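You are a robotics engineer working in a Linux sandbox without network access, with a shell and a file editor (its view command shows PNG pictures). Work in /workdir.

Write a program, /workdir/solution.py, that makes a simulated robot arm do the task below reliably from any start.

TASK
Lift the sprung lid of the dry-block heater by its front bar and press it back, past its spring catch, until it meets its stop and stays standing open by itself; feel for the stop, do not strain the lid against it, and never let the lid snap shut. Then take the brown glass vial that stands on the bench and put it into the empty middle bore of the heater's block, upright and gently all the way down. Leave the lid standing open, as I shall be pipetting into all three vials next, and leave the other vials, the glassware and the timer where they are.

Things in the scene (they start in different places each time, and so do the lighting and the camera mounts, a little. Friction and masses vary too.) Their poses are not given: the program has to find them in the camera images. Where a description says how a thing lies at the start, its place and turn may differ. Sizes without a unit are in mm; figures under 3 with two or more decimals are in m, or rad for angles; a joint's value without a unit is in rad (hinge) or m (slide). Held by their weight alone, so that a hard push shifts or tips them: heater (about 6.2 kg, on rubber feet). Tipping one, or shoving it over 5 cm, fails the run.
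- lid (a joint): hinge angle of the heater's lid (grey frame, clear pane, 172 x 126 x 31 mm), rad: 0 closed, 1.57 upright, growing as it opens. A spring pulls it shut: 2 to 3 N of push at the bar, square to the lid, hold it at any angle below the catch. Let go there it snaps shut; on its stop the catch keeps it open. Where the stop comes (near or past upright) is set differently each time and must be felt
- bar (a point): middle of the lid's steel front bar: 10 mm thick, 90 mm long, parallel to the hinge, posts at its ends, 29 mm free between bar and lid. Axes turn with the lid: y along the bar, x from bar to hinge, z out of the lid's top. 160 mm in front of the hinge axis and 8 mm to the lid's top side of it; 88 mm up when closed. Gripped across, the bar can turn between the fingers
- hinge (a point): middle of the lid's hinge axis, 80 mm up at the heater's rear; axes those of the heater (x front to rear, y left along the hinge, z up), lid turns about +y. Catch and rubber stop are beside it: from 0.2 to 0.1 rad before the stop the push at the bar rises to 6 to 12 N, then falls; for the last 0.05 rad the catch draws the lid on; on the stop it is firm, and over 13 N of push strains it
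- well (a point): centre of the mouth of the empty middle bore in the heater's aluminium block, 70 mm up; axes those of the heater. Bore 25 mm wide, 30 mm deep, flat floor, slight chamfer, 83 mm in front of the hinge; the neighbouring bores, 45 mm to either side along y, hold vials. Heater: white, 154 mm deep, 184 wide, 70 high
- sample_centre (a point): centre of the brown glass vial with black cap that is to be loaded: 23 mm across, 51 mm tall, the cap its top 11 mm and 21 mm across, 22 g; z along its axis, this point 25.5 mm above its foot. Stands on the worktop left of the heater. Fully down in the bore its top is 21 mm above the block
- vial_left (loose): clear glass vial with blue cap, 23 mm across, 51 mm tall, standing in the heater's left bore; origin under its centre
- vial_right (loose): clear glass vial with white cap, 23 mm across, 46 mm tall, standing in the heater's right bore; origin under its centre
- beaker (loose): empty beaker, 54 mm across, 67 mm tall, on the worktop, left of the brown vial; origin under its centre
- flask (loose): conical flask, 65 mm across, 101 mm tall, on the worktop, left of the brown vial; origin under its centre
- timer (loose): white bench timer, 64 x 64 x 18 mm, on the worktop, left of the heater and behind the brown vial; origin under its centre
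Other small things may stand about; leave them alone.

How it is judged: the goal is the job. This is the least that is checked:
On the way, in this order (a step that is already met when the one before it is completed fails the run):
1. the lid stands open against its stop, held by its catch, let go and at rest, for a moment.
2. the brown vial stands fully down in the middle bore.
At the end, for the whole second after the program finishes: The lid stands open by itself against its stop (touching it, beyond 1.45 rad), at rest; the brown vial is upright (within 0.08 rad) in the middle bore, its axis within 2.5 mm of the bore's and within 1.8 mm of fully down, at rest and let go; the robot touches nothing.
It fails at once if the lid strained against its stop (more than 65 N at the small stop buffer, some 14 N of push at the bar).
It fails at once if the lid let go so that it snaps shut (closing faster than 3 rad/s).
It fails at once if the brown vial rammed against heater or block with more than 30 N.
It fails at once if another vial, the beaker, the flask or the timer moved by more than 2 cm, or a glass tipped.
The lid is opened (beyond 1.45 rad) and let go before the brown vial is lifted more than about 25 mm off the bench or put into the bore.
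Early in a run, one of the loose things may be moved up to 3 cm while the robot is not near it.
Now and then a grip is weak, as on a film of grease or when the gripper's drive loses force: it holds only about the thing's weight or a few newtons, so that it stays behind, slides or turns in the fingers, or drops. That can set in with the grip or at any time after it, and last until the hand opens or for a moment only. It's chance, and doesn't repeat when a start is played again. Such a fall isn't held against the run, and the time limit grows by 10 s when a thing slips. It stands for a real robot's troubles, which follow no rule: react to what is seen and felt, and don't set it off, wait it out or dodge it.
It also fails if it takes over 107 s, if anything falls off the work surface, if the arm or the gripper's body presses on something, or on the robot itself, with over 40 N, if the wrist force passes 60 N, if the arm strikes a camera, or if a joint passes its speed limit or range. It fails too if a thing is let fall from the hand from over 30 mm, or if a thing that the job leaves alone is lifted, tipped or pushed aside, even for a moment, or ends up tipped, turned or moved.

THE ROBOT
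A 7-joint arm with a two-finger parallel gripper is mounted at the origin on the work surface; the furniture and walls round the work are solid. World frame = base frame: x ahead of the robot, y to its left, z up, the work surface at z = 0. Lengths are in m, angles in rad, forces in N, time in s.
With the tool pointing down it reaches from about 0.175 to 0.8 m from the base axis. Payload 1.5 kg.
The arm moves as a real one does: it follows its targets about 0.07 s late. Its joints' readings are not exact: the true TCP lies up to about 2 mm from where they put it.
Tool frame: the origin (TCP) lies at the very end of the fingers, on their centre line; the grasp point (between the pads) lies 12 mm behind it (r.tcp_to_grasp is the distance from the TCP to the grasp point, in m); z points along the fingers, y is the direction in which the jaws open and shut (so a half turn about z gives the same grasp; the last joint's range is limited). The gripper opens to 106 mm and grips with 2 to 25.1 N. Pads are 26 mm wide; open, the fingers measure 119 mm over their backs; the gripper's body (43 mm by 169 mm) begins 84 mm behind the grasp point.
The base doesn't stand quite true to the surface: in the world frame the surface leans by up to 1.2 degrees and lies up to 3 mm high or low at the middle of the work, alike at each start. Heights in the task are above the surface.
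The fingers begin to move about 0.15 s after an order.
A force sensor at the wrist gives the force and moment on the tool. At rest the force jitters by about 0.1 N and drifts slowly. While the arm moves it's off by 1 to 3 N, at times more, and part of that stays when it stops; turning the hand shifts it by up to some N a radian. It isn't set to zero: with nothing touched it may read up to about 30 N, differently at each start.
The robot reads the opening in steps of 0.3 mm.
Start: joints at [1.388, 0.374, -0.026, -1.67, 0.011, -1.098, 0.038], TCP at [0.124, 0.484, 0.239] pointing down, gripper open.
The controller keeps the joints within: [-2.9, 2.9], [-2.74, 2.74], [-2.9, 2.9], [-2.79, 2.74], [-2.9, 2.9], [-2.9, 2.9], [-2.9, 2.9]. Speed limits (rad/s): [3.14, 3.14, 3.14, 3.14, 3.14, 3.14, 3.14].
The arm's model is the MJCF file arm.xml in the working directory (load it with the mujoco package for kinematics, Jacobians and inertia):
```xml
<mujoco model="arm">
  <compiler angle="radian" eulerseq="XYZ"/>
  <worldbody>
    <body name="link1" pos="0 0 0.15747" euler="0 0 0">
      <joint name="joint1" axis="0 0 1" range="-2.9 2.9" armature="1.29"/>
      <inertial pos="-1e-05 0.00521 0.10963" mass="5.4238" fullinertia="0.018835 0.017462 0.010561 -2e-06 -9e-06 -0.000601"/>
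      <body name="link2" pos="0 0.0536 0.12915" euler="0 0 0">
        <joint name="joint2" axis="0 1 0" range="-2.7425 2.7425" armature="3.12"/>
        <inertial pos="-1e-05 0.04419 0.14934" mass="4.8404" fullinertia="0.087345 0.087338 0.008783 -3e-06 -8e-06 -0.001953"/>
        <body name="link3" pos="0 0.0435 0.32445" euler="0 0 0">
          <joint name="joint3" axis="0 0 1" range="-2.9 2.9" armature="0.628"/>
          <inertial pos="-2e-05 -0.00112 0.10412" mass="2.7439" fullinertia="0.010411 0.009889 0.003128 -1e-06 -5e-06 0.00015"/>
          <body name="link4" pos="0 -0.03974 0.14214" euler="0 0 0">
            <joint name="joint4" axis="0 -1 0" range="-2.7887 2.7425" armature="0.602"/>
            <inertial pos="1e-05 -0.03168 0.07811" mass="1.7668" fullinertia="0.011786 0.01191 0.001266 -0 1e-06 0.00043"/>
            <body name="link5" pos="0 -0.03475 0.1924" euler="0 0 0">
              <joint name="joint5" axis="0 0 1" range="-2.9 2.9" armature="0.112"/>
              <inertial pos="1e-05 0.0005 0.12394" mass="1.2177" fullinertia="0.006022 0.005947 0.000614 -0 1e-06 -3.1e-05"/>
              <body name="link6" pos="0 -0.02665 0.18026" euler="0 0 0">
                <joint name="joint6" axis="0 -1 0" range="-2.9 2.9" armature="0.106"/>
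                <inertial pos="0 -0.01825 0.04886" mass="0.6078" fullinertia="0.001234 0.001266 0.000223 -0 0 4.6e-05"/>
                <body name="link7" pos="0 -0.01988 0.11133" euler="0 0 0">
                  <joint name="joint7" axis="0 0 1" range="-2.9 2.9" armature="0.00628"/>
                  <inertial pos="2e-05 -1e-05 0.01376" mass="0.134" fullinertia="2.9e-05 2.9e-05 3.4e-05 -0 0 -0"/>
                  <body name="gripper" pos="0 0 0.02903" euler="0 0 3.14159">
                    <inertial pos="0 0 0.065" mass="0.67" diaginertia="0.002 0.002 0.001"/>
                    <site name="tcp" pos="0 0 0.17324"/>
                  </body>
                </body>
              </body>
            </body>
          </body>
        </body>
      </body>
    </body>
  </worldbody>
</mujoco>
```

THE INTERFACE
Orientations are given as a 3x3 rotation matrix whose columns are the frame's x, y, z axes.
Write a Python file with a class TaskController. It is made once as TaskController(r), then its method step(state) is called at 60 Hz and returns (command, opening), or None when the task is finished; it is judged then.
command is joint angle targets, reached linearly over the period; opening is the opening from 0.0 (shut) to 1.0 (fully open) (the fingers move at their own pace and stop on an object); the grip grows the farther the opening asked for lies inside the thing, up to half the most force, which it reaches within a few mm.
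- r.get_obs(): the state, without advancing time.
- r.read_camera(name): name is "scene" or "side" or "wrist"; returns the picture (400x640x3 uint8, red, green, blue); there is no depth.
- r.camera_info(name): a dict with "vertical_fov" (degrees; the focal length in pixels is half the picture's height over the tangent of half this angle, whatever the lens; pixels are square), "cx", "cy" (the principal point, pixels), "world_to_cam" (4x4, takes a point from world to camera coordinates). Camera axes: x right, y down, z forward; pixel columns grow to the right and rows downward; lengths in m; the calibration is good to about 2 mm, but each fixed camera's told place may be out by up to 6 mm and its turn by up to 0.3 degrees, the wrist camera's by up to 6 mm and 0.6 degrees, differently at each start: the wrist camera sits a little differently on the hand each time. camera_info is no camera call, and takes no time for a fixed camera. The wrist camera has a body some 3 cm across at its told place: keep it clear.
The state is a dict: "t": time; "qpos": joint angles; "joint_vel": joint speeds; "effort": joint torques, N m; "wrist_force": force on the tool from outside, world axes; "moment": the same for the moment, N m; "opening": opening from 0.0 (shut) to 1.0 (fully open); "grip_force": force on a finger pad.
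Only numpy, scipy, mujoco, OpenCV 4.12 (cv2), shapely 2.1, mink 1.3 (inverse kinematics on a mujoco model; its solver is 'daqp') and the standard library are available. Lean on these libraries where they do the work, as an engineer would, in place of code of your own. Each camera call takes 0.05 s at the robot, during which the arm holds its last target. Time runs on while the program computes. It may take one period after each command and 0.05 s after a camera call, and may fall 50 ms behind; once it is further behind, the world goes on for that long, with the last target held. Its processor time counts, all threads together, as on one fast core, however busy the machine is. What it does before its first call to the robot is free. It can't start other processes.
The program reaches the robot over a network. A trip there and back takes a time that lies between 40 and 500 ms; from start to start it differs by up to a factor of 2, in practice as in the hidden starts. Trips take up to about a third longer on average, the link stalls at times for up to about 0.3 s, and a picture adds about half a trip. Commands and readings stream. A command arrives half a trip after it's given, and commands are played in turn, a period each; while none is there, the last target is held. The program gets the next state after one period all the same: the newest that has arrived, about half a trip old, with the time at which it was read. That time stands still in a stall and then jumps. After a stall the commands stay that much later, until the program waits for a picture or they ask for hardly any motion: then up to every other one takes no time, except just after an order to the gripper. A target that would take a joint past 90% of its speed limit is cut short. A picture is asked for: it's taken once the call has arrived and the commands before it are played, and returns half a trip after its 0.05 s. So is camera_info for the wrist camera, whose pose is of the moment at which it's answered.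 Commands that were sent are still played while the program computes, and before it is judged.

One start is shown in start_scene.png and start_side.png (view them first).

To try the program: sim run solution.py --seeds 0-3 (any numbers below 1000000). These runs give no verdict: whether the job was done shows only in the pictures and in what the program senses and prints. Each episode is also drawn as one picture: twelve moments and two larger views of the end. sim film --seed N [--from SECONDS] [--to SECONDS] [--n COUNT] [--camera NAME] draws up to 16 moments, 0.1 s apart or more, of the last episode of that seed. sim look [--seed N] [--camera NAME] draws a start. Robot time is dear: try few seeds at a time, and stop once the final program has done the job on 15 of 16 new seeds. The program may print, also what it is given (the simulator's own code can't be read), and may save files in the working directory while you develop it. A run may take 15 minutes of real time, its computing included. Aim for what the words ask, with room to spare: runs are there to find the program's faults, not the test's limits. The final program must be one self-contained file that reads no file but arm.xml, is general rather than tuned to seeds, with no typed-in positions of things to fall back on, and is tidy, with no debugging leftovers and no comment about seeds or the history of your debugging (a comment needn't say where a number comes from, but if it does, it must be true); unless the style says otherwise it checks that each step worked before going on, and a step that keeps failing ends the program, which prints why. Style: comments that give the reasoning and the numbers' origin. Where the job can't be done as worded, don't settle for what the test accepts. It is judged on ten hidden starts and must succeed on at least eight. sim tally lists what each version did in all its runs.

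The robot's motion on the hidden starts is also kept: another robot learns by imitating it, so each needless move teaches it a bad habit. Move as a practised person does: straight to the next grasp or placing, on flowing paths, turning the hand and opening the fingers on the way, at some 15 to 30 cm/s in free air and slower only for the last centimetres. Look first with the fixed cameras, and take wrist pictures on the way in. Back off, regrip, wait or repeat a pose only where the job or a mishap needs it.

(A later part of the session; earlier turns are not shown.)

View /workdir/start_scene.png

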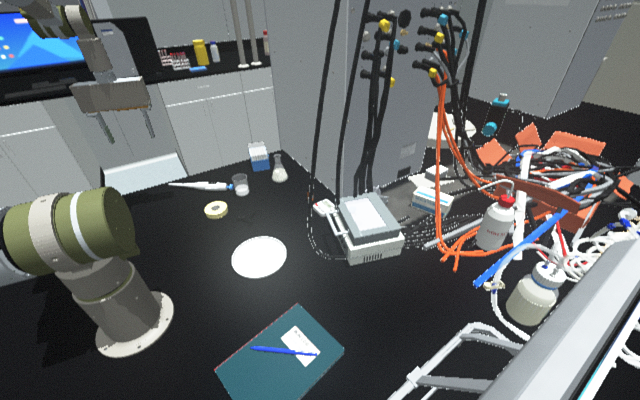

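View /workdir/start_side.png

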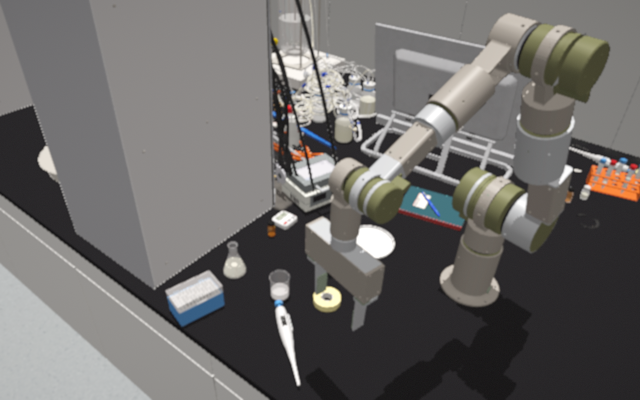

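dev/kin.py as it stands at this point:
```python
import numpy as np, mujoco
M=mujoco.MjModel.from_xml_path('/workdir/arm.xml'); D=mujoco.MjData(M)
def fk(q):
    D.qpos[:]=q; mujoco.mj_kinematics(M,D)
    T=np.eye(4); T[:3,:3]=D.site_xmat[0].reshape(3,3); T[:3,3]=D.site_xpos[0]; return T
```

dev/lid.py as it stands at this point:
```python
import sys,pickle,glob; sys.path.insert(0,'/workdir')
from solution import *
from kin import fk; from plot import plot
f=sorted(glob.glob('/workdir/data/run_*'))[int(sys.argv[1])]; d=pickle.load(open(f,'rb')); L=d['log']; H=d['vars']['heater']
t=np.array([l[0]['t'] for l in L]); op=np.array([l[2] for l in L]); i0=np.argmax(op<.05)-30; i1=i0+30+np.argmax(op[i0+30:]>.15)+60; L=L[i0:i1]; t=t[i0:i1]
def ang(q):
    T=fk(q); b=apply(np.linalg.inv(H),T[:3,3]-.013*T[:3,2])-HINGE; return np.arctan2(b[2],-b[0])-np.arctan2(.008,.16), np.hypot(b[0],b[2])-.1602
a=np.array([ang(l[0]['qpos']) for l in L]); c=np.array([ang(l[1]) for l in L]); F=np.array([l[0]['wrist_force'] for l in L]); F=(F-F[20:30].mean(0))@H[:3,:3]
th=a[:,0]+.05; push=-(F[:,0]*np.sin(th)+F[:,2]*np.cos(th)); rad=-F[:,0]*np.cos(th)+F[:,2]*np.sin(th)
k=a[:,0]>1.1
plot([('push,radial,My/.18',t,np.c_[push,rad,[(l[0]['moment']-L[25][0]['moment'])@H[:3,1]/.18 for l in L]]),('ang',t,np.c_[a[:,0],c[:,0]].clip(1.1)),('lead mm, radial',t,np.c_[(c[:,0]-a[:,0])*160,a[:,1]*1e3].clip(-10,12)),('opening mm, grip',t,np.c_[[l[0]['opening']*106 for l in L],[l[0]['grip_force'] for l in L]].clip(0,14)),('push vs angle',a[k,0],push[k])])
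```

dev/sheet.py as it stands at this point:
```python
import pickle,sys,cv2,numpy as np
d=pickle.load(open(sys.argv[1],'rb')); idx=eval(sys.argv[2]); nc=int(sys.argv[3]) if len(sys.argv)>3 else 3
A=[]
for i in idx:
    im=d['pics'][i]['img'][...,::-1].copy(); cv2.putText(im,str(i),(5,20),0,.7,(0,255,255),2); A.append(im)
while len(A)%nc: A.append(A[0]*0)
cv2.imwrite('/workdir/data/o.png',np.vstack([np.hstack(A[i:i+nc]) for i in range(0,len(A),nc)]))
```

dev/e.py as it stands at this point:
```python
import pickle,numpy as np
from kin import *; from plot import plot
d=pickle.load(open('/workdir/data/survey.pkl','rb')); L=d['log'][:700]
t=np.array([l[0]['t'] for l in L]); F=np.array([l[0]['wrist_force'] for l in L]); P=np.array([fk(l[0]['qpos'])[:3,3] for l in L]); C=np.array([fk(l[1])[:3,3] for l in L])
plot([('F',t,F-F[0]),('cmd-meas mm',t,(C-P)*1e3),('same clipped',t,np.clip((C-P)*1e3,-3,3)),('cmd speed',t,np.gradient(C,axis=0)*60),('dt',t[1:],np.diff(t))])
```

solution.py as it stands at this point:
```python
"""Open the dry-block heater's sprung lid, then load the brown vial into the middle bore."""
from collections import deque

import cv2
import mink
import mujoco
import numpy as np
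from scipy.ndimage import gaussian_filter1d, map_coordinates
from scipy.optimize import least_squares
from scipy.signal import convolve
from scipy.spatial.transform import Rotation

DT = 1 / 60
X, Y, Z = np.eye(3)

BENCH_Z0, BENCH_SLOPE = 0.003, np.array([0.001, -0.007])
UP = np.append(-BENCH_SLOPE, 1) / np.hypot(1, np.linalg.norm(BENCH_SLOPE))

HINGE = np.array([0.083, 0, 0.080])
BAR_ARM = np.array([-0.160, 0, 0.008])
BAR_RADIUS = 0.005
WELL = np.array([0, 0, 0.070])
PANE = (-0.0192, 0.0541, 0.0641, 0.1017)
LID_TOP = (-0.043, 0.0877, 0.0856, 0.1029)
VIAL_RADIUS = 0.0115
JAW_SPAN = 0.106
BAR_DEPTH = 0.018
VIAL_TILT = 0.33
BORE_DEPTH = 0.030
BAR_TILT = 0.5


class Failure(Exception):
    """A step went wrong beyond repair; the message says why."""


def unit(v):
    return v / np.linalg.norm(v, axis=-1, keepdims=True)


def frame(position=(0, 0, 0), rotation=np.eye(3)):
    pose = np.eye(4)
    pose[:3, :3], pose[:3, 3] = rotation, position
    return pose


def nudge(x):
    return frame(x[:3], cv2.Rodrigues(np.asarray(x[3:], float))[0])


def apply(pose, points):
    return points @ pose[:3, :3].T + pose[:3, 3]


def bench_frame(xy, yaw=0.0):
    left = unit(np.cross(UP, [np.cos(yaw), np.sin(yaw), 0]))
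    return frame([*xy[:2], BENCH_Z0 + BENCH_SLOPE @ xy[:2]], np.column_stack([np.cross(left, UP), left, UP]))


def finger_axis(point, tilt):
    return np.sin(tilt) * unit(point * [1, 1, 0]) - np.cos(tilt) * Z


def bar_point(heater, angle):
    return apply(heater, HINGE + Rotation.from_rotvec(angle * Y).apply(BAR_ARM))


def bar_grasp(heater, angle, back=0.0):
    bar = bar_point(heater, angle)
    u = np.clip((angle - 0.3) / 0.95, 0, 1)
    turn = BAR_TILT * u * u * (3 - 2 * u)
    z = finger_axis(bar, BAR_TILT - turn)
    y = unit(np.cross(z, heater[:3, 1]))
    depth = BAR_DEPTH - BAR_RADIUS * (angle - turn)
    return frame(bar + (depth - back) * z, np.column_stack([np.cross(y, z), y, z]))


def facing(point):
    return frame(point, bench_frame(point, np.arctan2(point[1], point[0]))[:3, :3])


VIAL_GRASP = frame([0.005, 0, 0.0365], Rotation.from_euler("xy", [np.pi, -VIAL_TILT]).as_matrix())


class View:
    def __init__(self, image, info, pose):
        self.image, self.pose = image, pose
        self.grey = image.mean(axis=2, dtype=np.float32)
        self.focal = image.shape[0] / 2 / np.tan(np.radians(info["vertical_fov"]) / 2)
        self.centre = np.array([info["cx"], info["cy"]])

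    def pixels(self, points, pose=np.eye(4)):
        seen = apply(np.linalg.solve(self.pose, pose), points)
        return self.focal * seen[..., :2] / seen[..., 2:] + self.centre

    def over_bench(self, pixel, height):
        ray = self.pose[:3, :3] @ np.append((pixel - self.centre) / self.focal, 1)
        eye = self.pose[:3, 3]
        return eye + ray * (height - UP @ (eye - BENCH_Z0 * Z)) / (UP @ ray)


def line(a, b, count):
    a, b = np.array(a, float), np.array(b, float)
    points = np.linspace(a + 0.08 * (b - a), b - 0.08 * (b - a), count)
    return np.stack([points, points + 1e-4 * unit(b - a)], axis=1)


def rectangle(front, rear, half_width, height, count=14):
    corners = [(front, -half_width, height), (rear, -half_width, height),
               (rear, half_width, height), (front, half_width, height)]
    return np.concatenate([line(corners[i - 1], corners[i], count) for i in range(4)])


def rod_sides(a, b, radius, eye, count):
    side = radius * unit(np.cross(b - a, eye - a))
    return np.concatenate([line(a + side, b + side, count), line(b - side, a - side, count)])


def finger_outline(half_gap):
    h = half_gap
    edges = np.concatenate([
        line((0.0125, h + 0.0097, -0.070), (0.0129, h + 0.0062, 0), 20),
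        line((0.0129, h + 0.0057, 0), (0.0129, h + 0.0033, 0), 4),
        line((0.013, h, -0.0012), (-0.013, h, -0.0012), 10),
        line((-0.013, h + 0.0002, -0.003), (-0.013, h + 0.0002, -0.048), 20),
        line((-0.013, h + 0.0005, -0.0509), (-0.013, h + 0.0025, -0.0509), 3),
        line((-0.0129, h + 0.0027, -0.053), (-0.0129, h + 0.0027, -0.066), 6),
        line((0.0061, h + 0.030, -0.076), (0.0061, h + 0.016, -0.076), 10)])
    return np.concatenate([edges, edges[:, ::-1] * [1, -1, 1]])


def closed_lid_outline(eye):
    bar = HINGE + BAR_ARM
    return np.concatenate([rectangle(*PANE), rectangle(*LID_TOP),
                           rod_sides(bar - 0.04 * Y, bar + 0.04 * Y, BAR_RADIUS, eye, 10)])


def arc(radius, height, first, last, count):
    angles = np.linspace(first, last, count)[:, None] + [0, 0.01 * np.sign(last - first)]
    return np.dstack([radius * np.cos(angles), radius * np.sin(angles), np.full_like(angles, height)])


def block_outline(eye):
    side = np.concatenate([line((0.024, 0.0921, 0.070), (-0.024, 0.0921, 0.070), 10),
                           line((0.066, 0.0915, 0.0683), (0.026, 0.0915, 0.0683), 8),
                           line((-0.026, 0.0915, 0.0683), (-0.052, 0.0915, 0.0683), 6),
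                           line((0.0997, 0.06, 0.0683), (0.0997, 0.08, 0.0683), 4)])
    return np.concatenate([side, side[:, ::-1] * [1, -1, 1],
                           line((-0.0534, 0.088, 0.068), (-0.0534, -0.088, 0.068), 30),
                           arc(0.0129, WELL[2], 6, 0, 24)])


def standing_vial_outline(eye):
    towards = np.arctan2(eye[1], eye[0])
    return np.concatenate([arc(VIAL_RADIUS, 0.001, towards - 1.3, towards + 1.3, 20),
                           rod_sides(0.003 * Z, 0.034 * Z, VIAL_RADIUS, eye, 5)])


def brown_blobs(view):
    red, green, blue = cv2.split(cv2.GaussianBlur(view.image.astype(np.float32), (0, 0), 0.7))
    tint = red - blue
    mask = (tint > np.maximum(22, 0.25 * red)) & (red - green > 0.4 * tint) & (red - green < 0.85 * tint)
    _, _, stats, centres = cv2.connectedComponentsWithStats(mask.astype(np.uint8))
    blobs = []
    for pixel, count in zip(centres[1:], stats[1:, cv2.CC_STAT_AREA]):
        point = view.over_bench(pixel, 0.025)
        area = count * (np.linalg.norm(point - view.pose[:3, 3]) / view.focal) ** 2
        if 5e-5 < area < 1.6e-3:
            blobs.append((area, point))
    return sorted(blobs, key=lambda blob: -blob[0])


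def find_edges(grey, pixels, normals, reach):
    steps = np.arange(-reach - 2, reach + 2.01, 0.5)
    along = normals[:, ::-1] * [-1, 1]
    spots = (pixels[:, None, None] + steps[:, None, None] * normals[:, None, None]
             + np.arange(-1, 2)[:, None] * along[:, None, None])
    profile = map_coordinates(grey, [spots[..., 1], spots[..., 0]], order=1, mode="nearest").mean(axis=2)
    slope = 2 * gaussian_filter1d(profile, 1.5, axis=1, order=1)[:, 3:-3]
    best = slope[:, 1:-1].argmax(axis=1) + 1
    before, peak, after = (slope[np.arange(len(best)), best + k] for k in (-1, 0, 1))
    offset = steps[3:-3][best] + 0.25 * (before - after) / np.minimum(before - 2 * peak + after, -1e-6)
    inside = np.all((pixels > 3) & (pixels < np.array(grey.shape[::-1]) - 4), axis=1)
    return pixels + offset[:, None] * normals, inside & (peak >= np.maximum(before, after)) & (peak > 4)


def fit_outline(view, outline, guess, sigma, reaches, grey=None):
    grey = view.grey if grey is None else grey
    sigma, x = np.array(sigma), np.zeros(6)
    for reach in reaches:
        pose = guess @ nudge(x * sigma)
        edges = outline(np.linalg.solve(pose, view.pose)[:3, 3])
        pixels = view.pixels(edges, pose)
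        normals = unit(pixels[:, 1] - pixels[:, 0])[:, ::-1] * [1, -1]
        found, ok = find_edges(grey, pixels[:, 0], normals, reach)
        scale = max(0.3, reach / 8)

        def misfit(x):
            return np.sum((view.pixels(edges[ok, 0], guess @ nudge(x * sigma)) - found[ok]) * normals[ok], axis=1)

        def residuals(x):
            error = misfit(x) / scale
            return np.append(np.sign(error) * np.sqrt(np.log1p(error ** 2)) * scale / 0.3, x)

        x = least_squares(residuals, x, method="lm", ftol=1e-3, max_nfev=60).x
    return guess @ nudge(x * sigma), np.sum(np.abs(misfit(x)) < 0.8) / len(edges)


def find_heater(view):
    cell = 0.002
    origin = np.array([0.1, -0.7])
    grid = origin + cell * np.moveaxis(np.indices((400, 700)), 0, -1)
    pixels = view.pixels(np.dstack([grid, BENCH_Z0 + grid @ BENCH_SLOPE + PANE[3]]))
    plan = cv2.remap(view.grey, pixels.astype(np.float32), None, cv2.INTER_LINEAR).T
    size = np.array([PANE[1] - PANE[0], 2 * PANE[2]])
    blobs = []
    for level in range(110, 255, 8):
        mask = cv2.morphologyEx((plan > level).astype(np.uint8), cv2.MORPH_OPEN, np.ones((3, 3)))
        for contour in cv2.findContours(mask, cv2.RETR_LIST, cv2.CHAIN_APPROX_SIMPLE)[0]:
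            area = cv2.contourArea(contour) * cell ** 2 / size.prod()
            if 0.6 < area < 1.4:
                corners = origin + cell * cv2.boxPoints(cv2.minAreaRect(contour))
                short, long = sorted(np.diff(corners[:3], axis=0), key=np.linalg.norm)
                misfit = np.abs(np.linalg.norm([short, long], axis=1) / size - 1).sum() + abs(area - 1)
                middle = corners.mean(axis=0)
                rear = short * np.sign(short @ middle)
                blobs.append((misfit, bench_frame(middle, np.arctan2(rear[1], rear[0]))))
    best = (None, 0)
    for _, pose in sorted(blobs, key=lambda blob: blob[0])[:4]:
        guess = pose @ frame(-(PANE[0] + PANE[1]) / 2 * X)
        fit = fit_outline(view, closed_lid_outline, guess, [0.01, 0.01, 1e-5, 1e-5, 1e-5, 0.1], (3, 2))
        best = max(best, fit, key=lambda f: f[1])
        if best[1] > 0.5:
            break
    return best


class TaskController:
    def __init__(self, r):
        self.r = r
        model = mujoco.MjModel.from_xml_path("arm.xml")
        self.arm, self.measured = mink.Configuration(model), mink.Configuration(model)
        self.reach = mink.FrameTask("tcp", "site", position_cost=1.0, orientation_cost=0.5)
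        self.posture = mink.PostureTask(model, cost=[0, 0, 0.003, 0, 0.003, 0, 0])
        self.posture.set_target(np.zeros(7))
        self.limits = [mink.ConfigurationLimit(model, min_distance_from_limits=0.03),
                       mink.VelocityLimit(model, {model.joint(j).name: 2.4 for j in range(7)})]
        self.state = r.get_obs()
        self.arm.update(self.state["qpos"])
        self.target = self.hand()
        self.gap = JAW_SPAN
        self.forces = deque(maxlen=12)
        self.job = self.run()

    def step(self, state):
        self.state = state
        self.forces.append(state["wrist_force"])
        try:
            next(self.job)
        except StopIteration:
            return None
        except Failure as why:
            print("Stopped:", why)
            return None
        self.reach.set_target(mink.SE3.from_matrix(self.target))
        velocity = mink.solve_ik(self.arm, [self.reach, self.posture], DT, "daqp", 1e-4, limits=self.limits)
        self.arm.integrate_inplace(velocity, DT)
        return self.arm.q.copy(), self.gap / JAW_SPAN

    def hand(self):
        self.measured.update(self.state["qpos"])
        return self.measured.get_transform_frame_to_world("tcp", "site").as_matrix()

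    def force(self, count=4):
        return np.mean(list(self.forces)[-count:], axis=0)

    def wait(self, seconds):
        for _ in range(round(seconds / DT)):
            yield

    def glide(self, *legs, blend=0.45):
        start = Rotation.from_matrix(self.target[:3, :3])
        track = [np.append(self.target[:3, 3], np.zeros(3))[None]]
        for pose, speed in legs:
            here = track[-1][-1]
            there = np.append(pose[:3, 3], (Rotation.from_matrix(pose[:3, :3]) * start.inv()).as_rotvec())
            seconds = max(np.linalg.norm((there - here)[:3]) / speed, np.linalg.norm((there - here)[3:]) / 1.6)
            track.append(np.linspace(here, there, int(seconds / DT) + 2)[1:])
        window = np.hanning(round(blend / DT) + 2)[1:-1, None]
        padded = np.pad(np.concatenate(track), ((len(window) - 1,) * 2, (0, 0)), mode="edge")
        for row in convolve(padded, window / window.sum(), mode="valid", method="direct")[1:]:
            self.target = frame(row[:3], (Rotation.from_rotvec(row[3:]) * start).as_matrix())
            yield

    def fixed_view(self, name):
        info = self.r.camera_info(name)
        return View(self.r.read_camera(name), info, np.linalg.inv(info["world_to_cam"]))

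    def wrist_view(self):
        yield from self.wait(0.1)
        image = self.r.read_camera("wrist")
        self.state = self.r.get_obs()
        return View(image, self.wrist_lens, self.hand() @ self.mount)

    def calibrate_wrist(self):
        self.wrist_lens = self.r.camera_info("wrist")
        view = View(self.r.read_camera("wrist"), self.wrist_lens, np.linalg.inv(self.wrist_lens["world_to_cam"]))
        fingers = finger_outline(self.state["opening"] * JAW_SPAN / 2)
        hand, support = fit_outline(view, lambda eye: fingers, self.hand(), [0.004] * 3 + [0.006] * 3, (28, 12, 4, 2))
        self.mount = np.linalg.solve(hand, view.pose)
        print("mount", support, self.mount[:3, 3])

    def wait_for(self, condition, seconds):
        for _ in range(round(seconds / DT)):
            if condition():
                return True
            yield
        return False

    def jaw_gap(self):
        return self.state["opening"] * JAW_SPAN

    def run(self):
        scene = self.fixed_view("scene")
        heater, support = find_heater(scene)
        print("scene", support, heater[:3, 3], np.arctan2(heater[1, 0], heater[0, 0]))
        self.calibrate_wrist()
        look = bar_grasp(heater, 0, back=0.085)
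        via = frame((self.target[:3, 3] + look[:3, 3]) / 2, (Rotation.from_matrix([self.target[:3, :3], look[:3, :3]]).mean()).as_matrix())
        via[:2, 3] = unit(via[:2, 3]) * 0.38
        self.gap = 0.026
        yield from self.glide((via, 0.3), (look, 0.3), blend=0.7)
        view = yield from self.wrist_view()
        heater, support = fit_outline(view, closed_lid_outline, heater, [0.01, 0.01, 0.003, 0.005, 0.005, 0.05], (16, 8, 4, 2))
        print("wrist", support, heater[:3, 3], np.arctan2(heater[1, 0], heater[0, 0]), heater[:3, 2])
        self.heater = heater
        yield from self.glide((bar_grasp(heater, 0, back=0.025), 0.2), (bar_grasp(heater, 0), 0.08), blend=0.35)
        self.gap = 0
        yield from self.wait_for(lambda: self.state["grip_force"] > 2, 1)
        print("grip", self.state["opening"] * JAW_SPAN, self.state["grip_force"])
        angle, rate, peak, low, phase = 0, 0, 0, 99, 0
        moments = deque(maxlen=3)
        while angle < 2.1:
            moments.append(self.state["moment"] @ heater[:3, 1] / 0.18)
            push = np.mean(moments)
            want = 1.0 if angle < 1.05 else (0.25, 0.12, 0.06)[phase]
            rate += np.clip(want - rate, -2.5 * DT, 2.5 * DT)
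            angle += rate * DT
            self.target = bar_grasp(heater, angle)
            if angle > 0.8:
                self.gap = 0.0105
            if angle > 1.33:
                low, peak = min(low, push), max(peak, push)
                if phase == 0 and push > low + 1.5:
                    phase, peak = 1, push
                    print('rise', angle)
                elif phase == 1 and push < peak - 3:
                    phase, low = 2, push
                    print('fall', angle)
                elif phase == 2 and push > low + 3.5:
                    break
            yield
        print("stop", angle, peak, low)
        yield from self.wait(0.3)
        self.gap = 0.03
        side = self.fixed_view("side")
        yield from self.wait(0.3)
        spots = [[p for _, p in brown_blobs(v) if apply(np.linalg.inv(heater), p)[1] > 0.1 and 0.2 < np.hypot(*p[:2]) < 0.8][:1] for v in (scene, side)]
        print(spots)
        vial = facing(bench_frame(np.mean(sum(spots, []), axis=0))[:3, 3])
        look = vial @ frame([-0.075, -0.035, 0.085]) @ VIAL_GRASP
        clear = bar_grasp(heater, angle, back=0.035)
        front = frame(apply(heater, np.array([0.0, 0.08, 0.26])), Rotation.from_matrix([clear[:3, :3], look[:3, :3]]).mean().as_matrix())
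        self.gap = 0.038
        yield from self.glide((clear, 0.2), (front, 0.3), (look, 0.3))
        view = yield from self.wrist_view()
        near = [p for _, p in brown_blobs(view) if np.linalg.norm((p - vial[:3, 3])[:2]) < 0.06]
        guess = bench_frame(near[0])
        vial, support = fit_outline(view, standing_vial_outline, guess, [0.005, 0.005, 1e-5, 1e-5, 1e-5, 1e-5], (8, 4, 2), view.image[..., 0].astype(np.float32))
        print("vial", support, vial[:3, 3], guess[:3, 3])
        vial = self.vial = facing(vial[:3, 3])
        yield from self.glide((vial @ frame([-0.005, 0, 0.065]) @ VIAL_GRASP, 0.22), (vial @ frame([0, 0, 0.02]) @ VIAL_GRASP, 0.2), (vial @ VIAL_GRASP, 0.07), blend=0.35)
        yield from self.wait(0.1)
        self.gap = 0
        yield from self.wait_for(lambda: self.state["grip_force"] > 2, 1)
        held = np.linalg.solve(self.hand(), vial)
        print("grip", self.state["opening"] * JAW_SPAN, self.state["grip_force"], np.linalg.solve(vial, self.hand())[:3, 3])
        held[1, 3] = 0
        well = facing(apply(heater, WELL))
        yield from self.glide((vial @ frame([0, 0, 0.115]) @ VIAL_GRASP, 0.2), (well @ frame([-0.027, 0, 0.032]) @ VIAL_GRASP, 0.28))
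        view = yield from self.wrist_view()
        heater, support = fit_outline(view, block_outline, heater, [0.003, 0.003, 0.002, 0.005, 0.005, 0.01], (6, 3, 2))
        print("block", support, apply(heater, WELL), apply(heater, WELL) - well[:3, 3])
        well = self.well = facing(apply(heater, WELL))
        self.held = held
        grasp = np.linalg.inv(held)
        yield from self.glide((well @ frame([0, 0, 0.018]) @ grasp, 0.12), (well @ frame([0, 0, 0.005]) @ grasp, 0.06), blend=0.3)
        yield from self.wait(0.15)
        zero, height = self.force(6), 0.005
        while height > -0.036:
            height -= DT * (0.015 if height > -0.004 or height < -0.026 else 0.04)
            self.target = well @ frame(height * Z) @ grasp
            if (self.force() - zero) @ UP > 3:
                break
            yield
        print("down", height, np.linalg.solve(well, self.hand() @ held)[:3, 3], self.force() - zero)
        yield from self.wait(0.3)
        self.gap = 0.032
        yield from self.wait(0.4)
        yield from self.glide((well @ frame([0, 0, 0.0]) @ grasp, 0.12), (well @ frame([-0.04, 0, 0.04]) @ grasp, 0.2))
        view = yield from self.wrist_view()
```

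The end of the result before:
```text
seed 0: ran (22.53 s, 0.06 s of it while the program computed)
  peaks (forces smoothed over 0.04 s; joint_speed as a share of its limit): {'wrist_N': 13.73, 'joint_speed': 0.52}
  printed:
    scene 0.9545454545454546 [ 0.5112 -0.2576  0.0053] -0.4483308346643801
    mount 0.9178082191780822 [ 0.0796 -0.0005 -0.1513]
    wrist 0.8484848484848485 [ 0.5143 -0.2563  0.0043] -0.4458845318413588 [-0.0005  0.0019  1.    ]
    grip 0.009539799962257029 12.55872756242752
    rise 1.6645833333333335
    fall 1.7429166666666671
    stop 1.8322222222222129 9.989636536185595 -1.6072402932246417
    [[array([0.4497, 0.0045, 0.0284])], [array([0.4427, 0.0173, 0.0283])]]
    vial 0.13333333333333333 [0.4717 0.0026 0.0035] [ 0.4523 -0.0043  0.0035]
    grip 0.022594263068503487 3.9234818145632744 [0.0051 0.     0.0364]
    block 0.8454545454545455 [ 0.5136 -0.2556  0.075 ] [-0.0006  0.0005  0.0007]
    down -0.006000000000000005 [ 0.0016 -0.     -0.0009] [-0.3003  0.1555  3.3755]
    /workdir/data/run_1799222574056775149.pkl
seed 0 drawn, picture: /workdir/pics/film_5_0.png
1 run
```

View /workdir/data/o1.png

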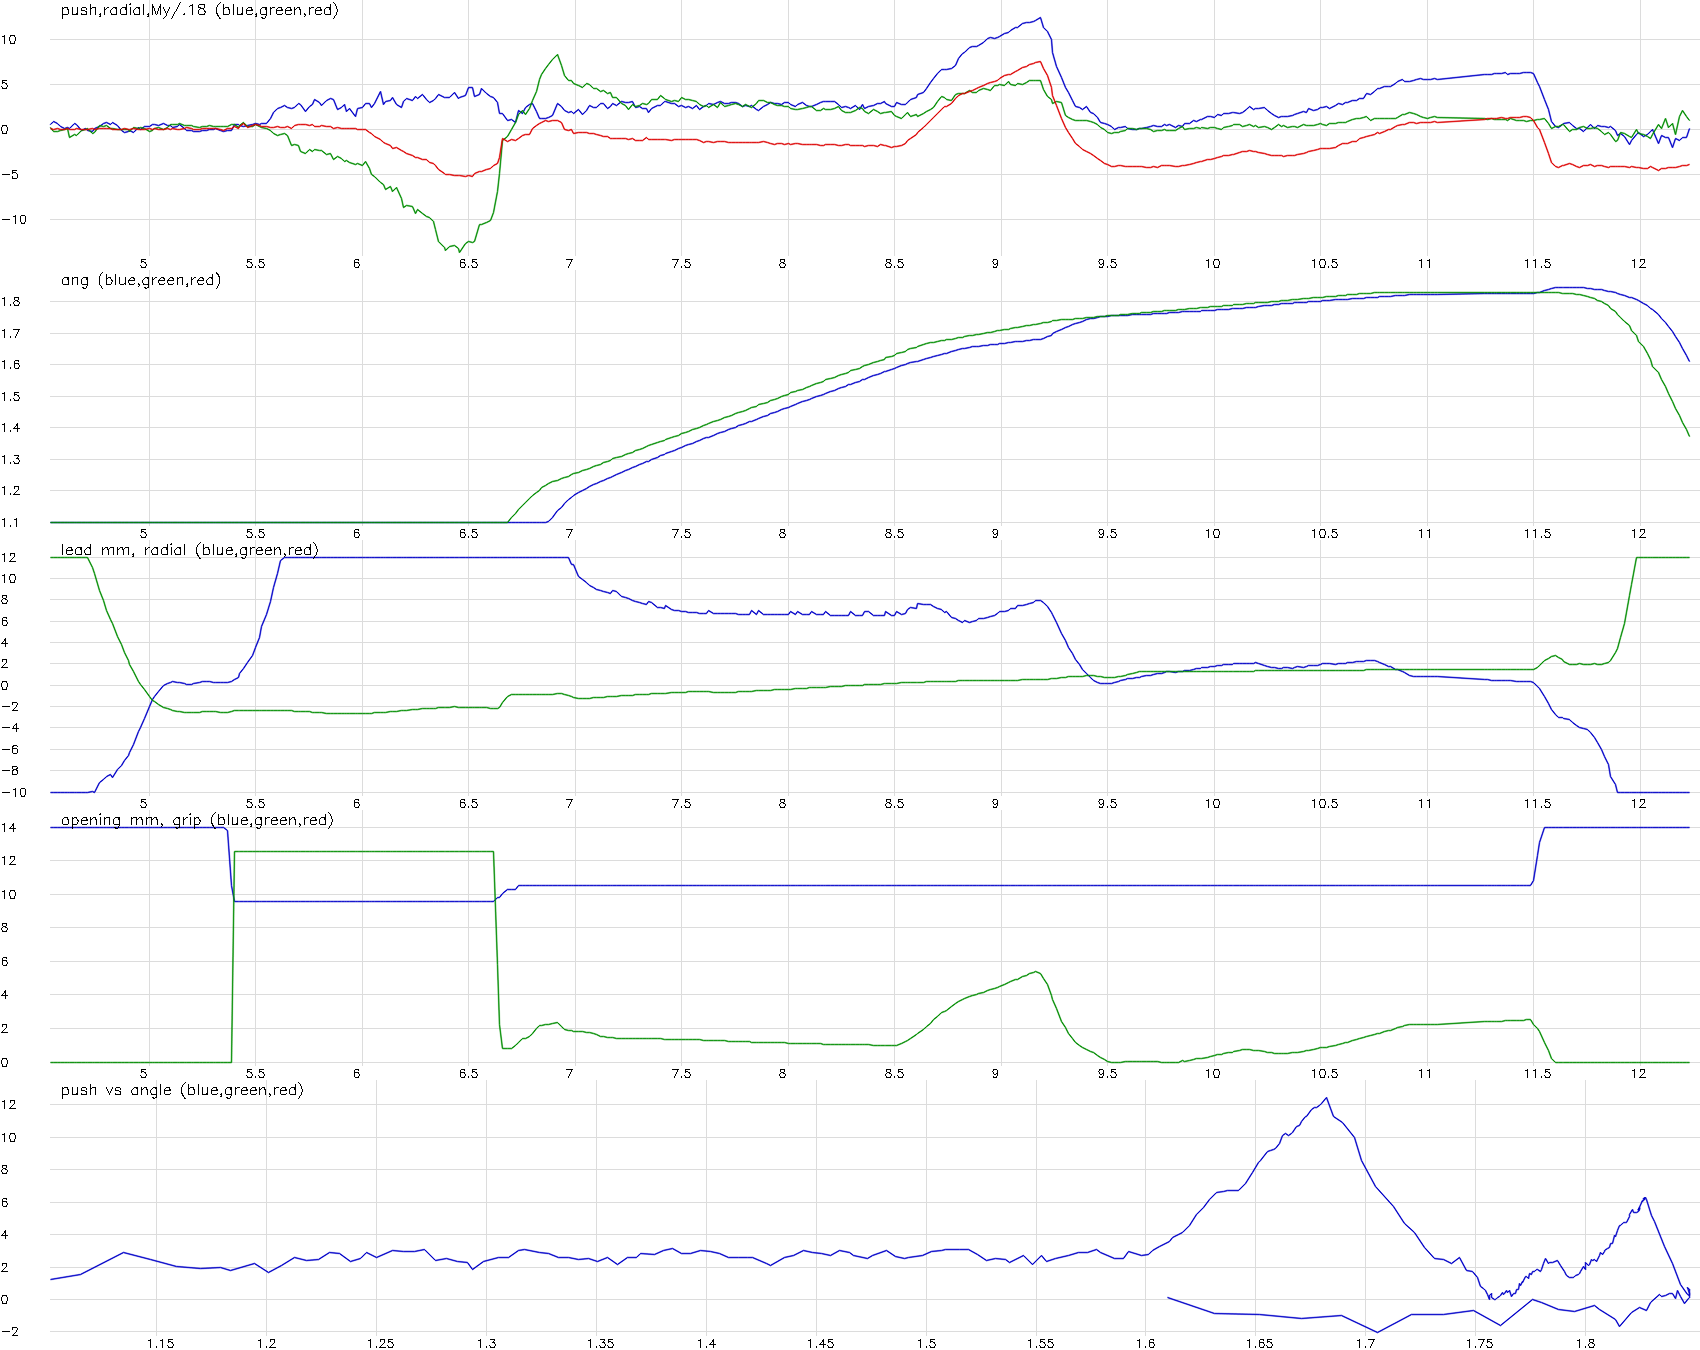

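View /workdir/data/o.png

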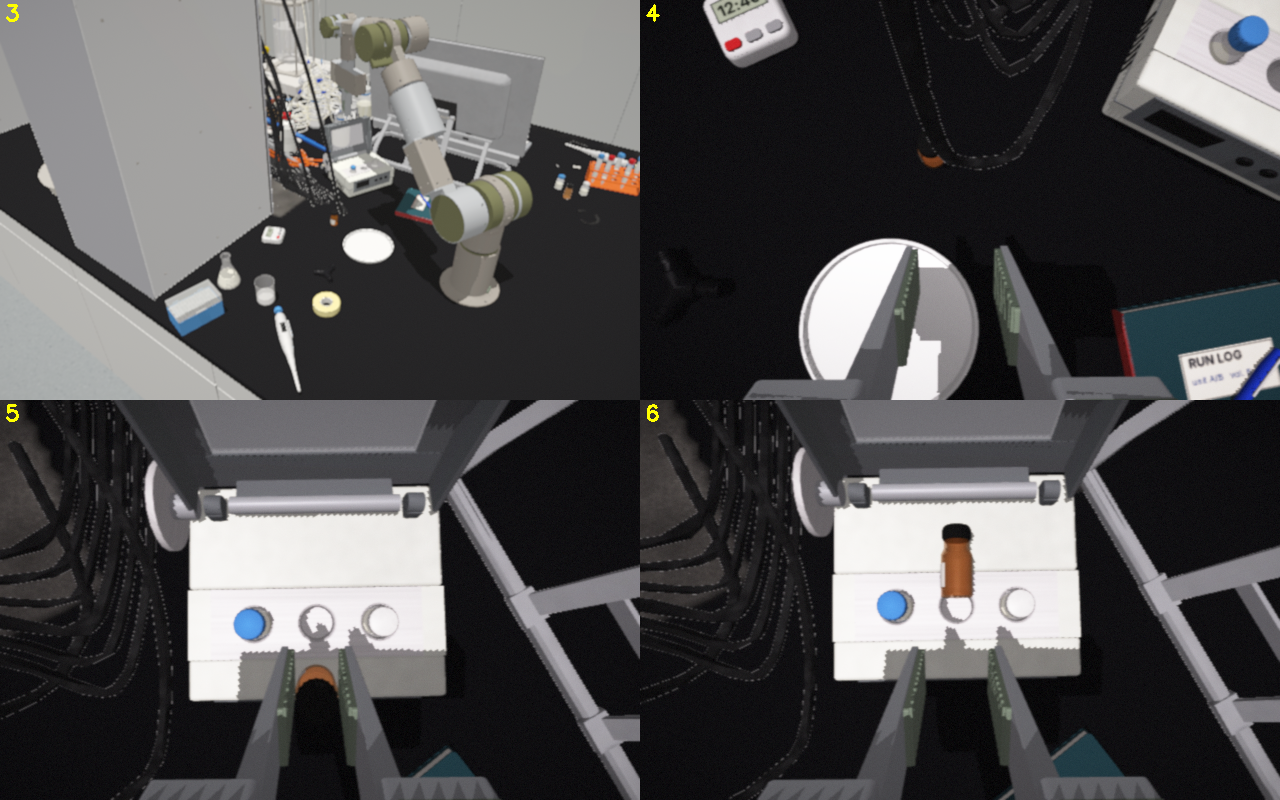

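```bash
cd /workdir; python - <<'E'
s=open('solution.py').read()
s=s.replace("BAR_DEPTH = 0.018","BAR_DEPTH = 0.015")
a=s.index('def bar_grasp'); b=s.index('def facing')
s=s[:a]+'''def bar_grasp(heater, angle, back=0.0):
    bar = bar_point(heater, angle)
    u = np.clip((angle - 0.3) / 1.5, 0, 1)
    z = finger_axis(bar, BAR_TILT * (1 - u * u * (3 - 2 * u)))
    y = unit(np.cross(z, heater[:3, 1]))
    return frame(bar + (BAR_DEPTH - back) * z, np.column_stack([np.cross(y, z), y, z]))


def halfway(a, b, point):
    return frame(point, Rotation.from_matrix([a[:3, :3], b[:3, :3]]).mean().as_matrix())


'''+s[b:]
a=s.index('def fit_outline'); b=s.index('def find_heater')
s=s[:a]+'''def best_shift(grey, pixels, normals, search):
    smooth = cv2.GaussianBlur(grey, (0, 0), 1.2)
    gradient = np.dstack([cv2.Sobel(smooth, cv2.CV_32F, dx, 1 - dx, scale=1 / 8) for dx in (1, 0)])
    gradient = np.pad(gradient, ((search, search), (search, search), (0, 0)))
    score = np.zeros((2 * search + 1,) * 2)
    for (u, v), normal in zip(np.rint(pixels).astype(int), normals):
        if 0 <= u < grey.shape[1] and 0 <= v < grey.shape[0]:
            score += np.tanh(gradient[v:v + len(score), u:u + len(score)] @ -normal / 12)
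    return np.array(np.unravel_index(score.argmax(), score.shape))[::-1] - search


def fit_outline(view, outline, guess, sigma, search, grey=None):
    grey = view.grey if grey is None else grey
    sigma, x = np.array(sigma), np.zeros(6)
    for reach in (5, 3, 2):
        pose = guess @ nudge(x * sigma)
        edges = outline(np.linalg.solve(pose, view.pose)[:3, 3])
        pixels = view.pixels(edges, pose)
        normals = unit(pixels[:, 1] - pixels[:, 0])[:, ::-1] * [1, -1]
        shift = best_shift(grey, pixels[:, 0], -normals, search) if reach == 5 else 0
        found, ok = find_edges(grey, pixels[:, 0] + shift, normals, reach)
        scale = max(0.3, reach / 8) + np.linalg.norm(shift) / 8

        def misfit(x):
            return np.sum((view.pixels(edges[ok, 0], guess @ nudge(x * sigma)) - found[ok]) * normals[ok], axis=1)

        def residuals(x):
            error = misfit(x) / scale
            return np.append(np.sign(error) * np.sqrt(np.log1p(error ** 2)) * scale / 0.3, x)

        x = least_squares(residuals, x, method="lm", ftol=1e-3, max_nfev=60).x
    return guess @ nudge(x * sigma), np.sum(np.abs(misfit(x)) < 0.8) / len(edges)


'''.replace("@ -normal","@ normal").replace("pixels[:, 0], -normals, search","pixels[:, 0], normals, search")+s[b:]
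s=s.replace("0.1], (3, 2))","0.1], 2)").replace("(28, 12, 4, 2)","28")
open('solution.py','w').write(s)
E
cat > dev/util.py <<'E'
import sys,pickle,glob,time; sys.path.insert(0,'/workdir')
from solution import *
from kin import fk
np.set_printoptions(precision=4,suppress=True,linewidth=200)
RUNS=sorted(glob.glob('/workdir/data/run_*'))
def load(i): return pickle.load(open(RUNS[i],'rb'))
def wv(d,i): return View(d['pics'][i]['img'],d['vars']['wrist_lens'],fk(d['pics'][i]['q'])@d['vars']['mount'])
def draw(v,outline,pose,size=50,s=8,gam=.7,centre=None):
    uv=v.pixels(outline(np.linalg.solve(pose,v.pose)[:3,3])[:,0],pose); c=uv.mean(0) if centre is None else centre; o=np.rint(c-size/2)
    im=cv2.getRectSubPix(v.image,(size,size),tuple(o+(size-1)/2)); im=cv2.resize((255*(im/255.)**gam).astype(np.uint8)[...,::-1],None,fx=s,fy=s,interpolation=cv2.INTER_CUBIC)
    for u in uv-o: cv2.circle(im,tuple(((u+.5)*s*16-8).astype(int)),24,(0,255,0),-1,shift=4)
    return im
def sheet(A,nc,out='/workdir/data/o.png'):
    A=list(A)
    while len(A)%nc: A.append(A[0]*0)
    cv2.imwrite(out,np.vstack([np.hstack(A[i:i+nc]) for i in range(0,len(A),nc)]))
E
cat > dev/t2.py <<'E'
from util import *
d=load(0); sv=pickle.load(open('/workdir/data/survey.pkl','rb')); sv['vars']=d['vars']; A=[]; R=[]
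for dd,i in [(sv,3),(sv,4),(sv,5),(sv,28),(sv,29),(sv,12),(sv,17),(d,5),(d,6),(d,11),(d,13),(d,14),(d,15),(d,16),(load(1),4)]:
    v=wv(dd,i); near=[p for _,p in brown_blobs(v) if np.linalg.norm(p[:2]-[.45,.01])<.06]
    if not near: print(i,'none'); continue
    p,s=fit_outline(v,standing_vial_outline,bench_frame(near[0]),[.01,.01]+[1e-5]*4,16,v.image[...,0].astype(np.float32))
    r=p[:3,3]-v.pose[:3,3]; print(i,round(s,2),p[:3,3],near[0],r[:2]/r[2]); A.append(draw(v,standing_vial_outline,p))
    if s>.7: R.append((p[:3,3],r[:2]/r[2]))
sheet(A,5)
M=np.vstack([np.c_[np.eye(2),-k] for p,k in R]); b=np.concatenate([p[:2]-k*p[2] for p,k in R]); x=np.linalg.lstsq(M,b,rcond=None)[0]; print(x,(M@x-b)*1e3)
E
cd dev; export OMP_NUM_THREADS=1 OPENBLAS_NUM_THREADS=1; python t2.py
```

View /workdir/data/o.png

```text
3 1.0 [0.4591 0.0113 0.0034] [0.455  0.0203 0.0283] [-0.2734  0.8897]
4 1.0 [0.4591 0.0113 0.0034] [0.4557 0.0192 0.0283] [-0.1405  0.5343]
5 0.87 [ 0.4649 -0.0042  0.0035] [ 0.4552 -0.0032  0.0285] [-0.2128  0.0115]
28 0.9 [ 0.4649 -0.0039  0.0035] [ 0.4562 -0.0012  0.0285] [-0.2504  0.1059]
29 0.83 [ 0.4651 -0.0034  0.0035] [0.4573 0.0004 0.0285] [-0.1907  0.125 ]
12 0.9 [ 0.4639 -0.0031  0.0035] [ 0.4693 -0.0128  0.0286] [ 0.305  -0.5655]
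17 0.87 [ 0.464  -0.0038  0.0035] [ 0.4676 -0.0147  0.0286] [ 0.1912 -0.6248]
5 0.83 [ 0.464  -0.0021  0.0035] [ 0.4666 -0.0136  0.0286] [ 0.1153 -0.647 ]
6 0.77 [ 0.4636 -0.002   0.0035] [ 0.4673 -0.0128  0.0286] [ 0.2056 -0.635 ]
11 0.8 [ 0.4636 -0.0021  0.0035] [ 0.4678 -0.0115  0.0285] [ 0.1898 -0.3954]
13 0.43 [ 0.4645 -0.0029  0.0035] [ 0.4653 -0.0136  0.0286] [-0.0428 -0.2286]
14 0.6 [ 0.4639 -0.0027  0.0035] [ 0.4654 -0.0124  0.0286] [ 0.0266 -0.1831]
15 0.8 [ 0.464  -0.0037  0.0035] [0.4567 0.0003 0.0285] [-0.12    0.0732]
16 0.87 [ 0.4625 -0.0043  0.0035] [0.4628 0.0015 0.0285] [0.0299 0.329 ]
4 0.5 [ 0.4626 -0.0045  0.0035] [ 0.4523 -0.0043  0.0285] [-0.1992 -0.0623]
[ 0.4633 -0.0004 -0.003 ] [ 2.4832 -5.9885  3.3314 -8.2949 -3.0162  3.883  -3.1912  4.2012 -3.0154  3.8451  1.3599 -0.9839  0.5228 -0.6952  0.0549 -2.4641  1.0353 -2.5015  0.9601 -0.8676 -1.5227  3.7949  0.9981  6.0714]
```

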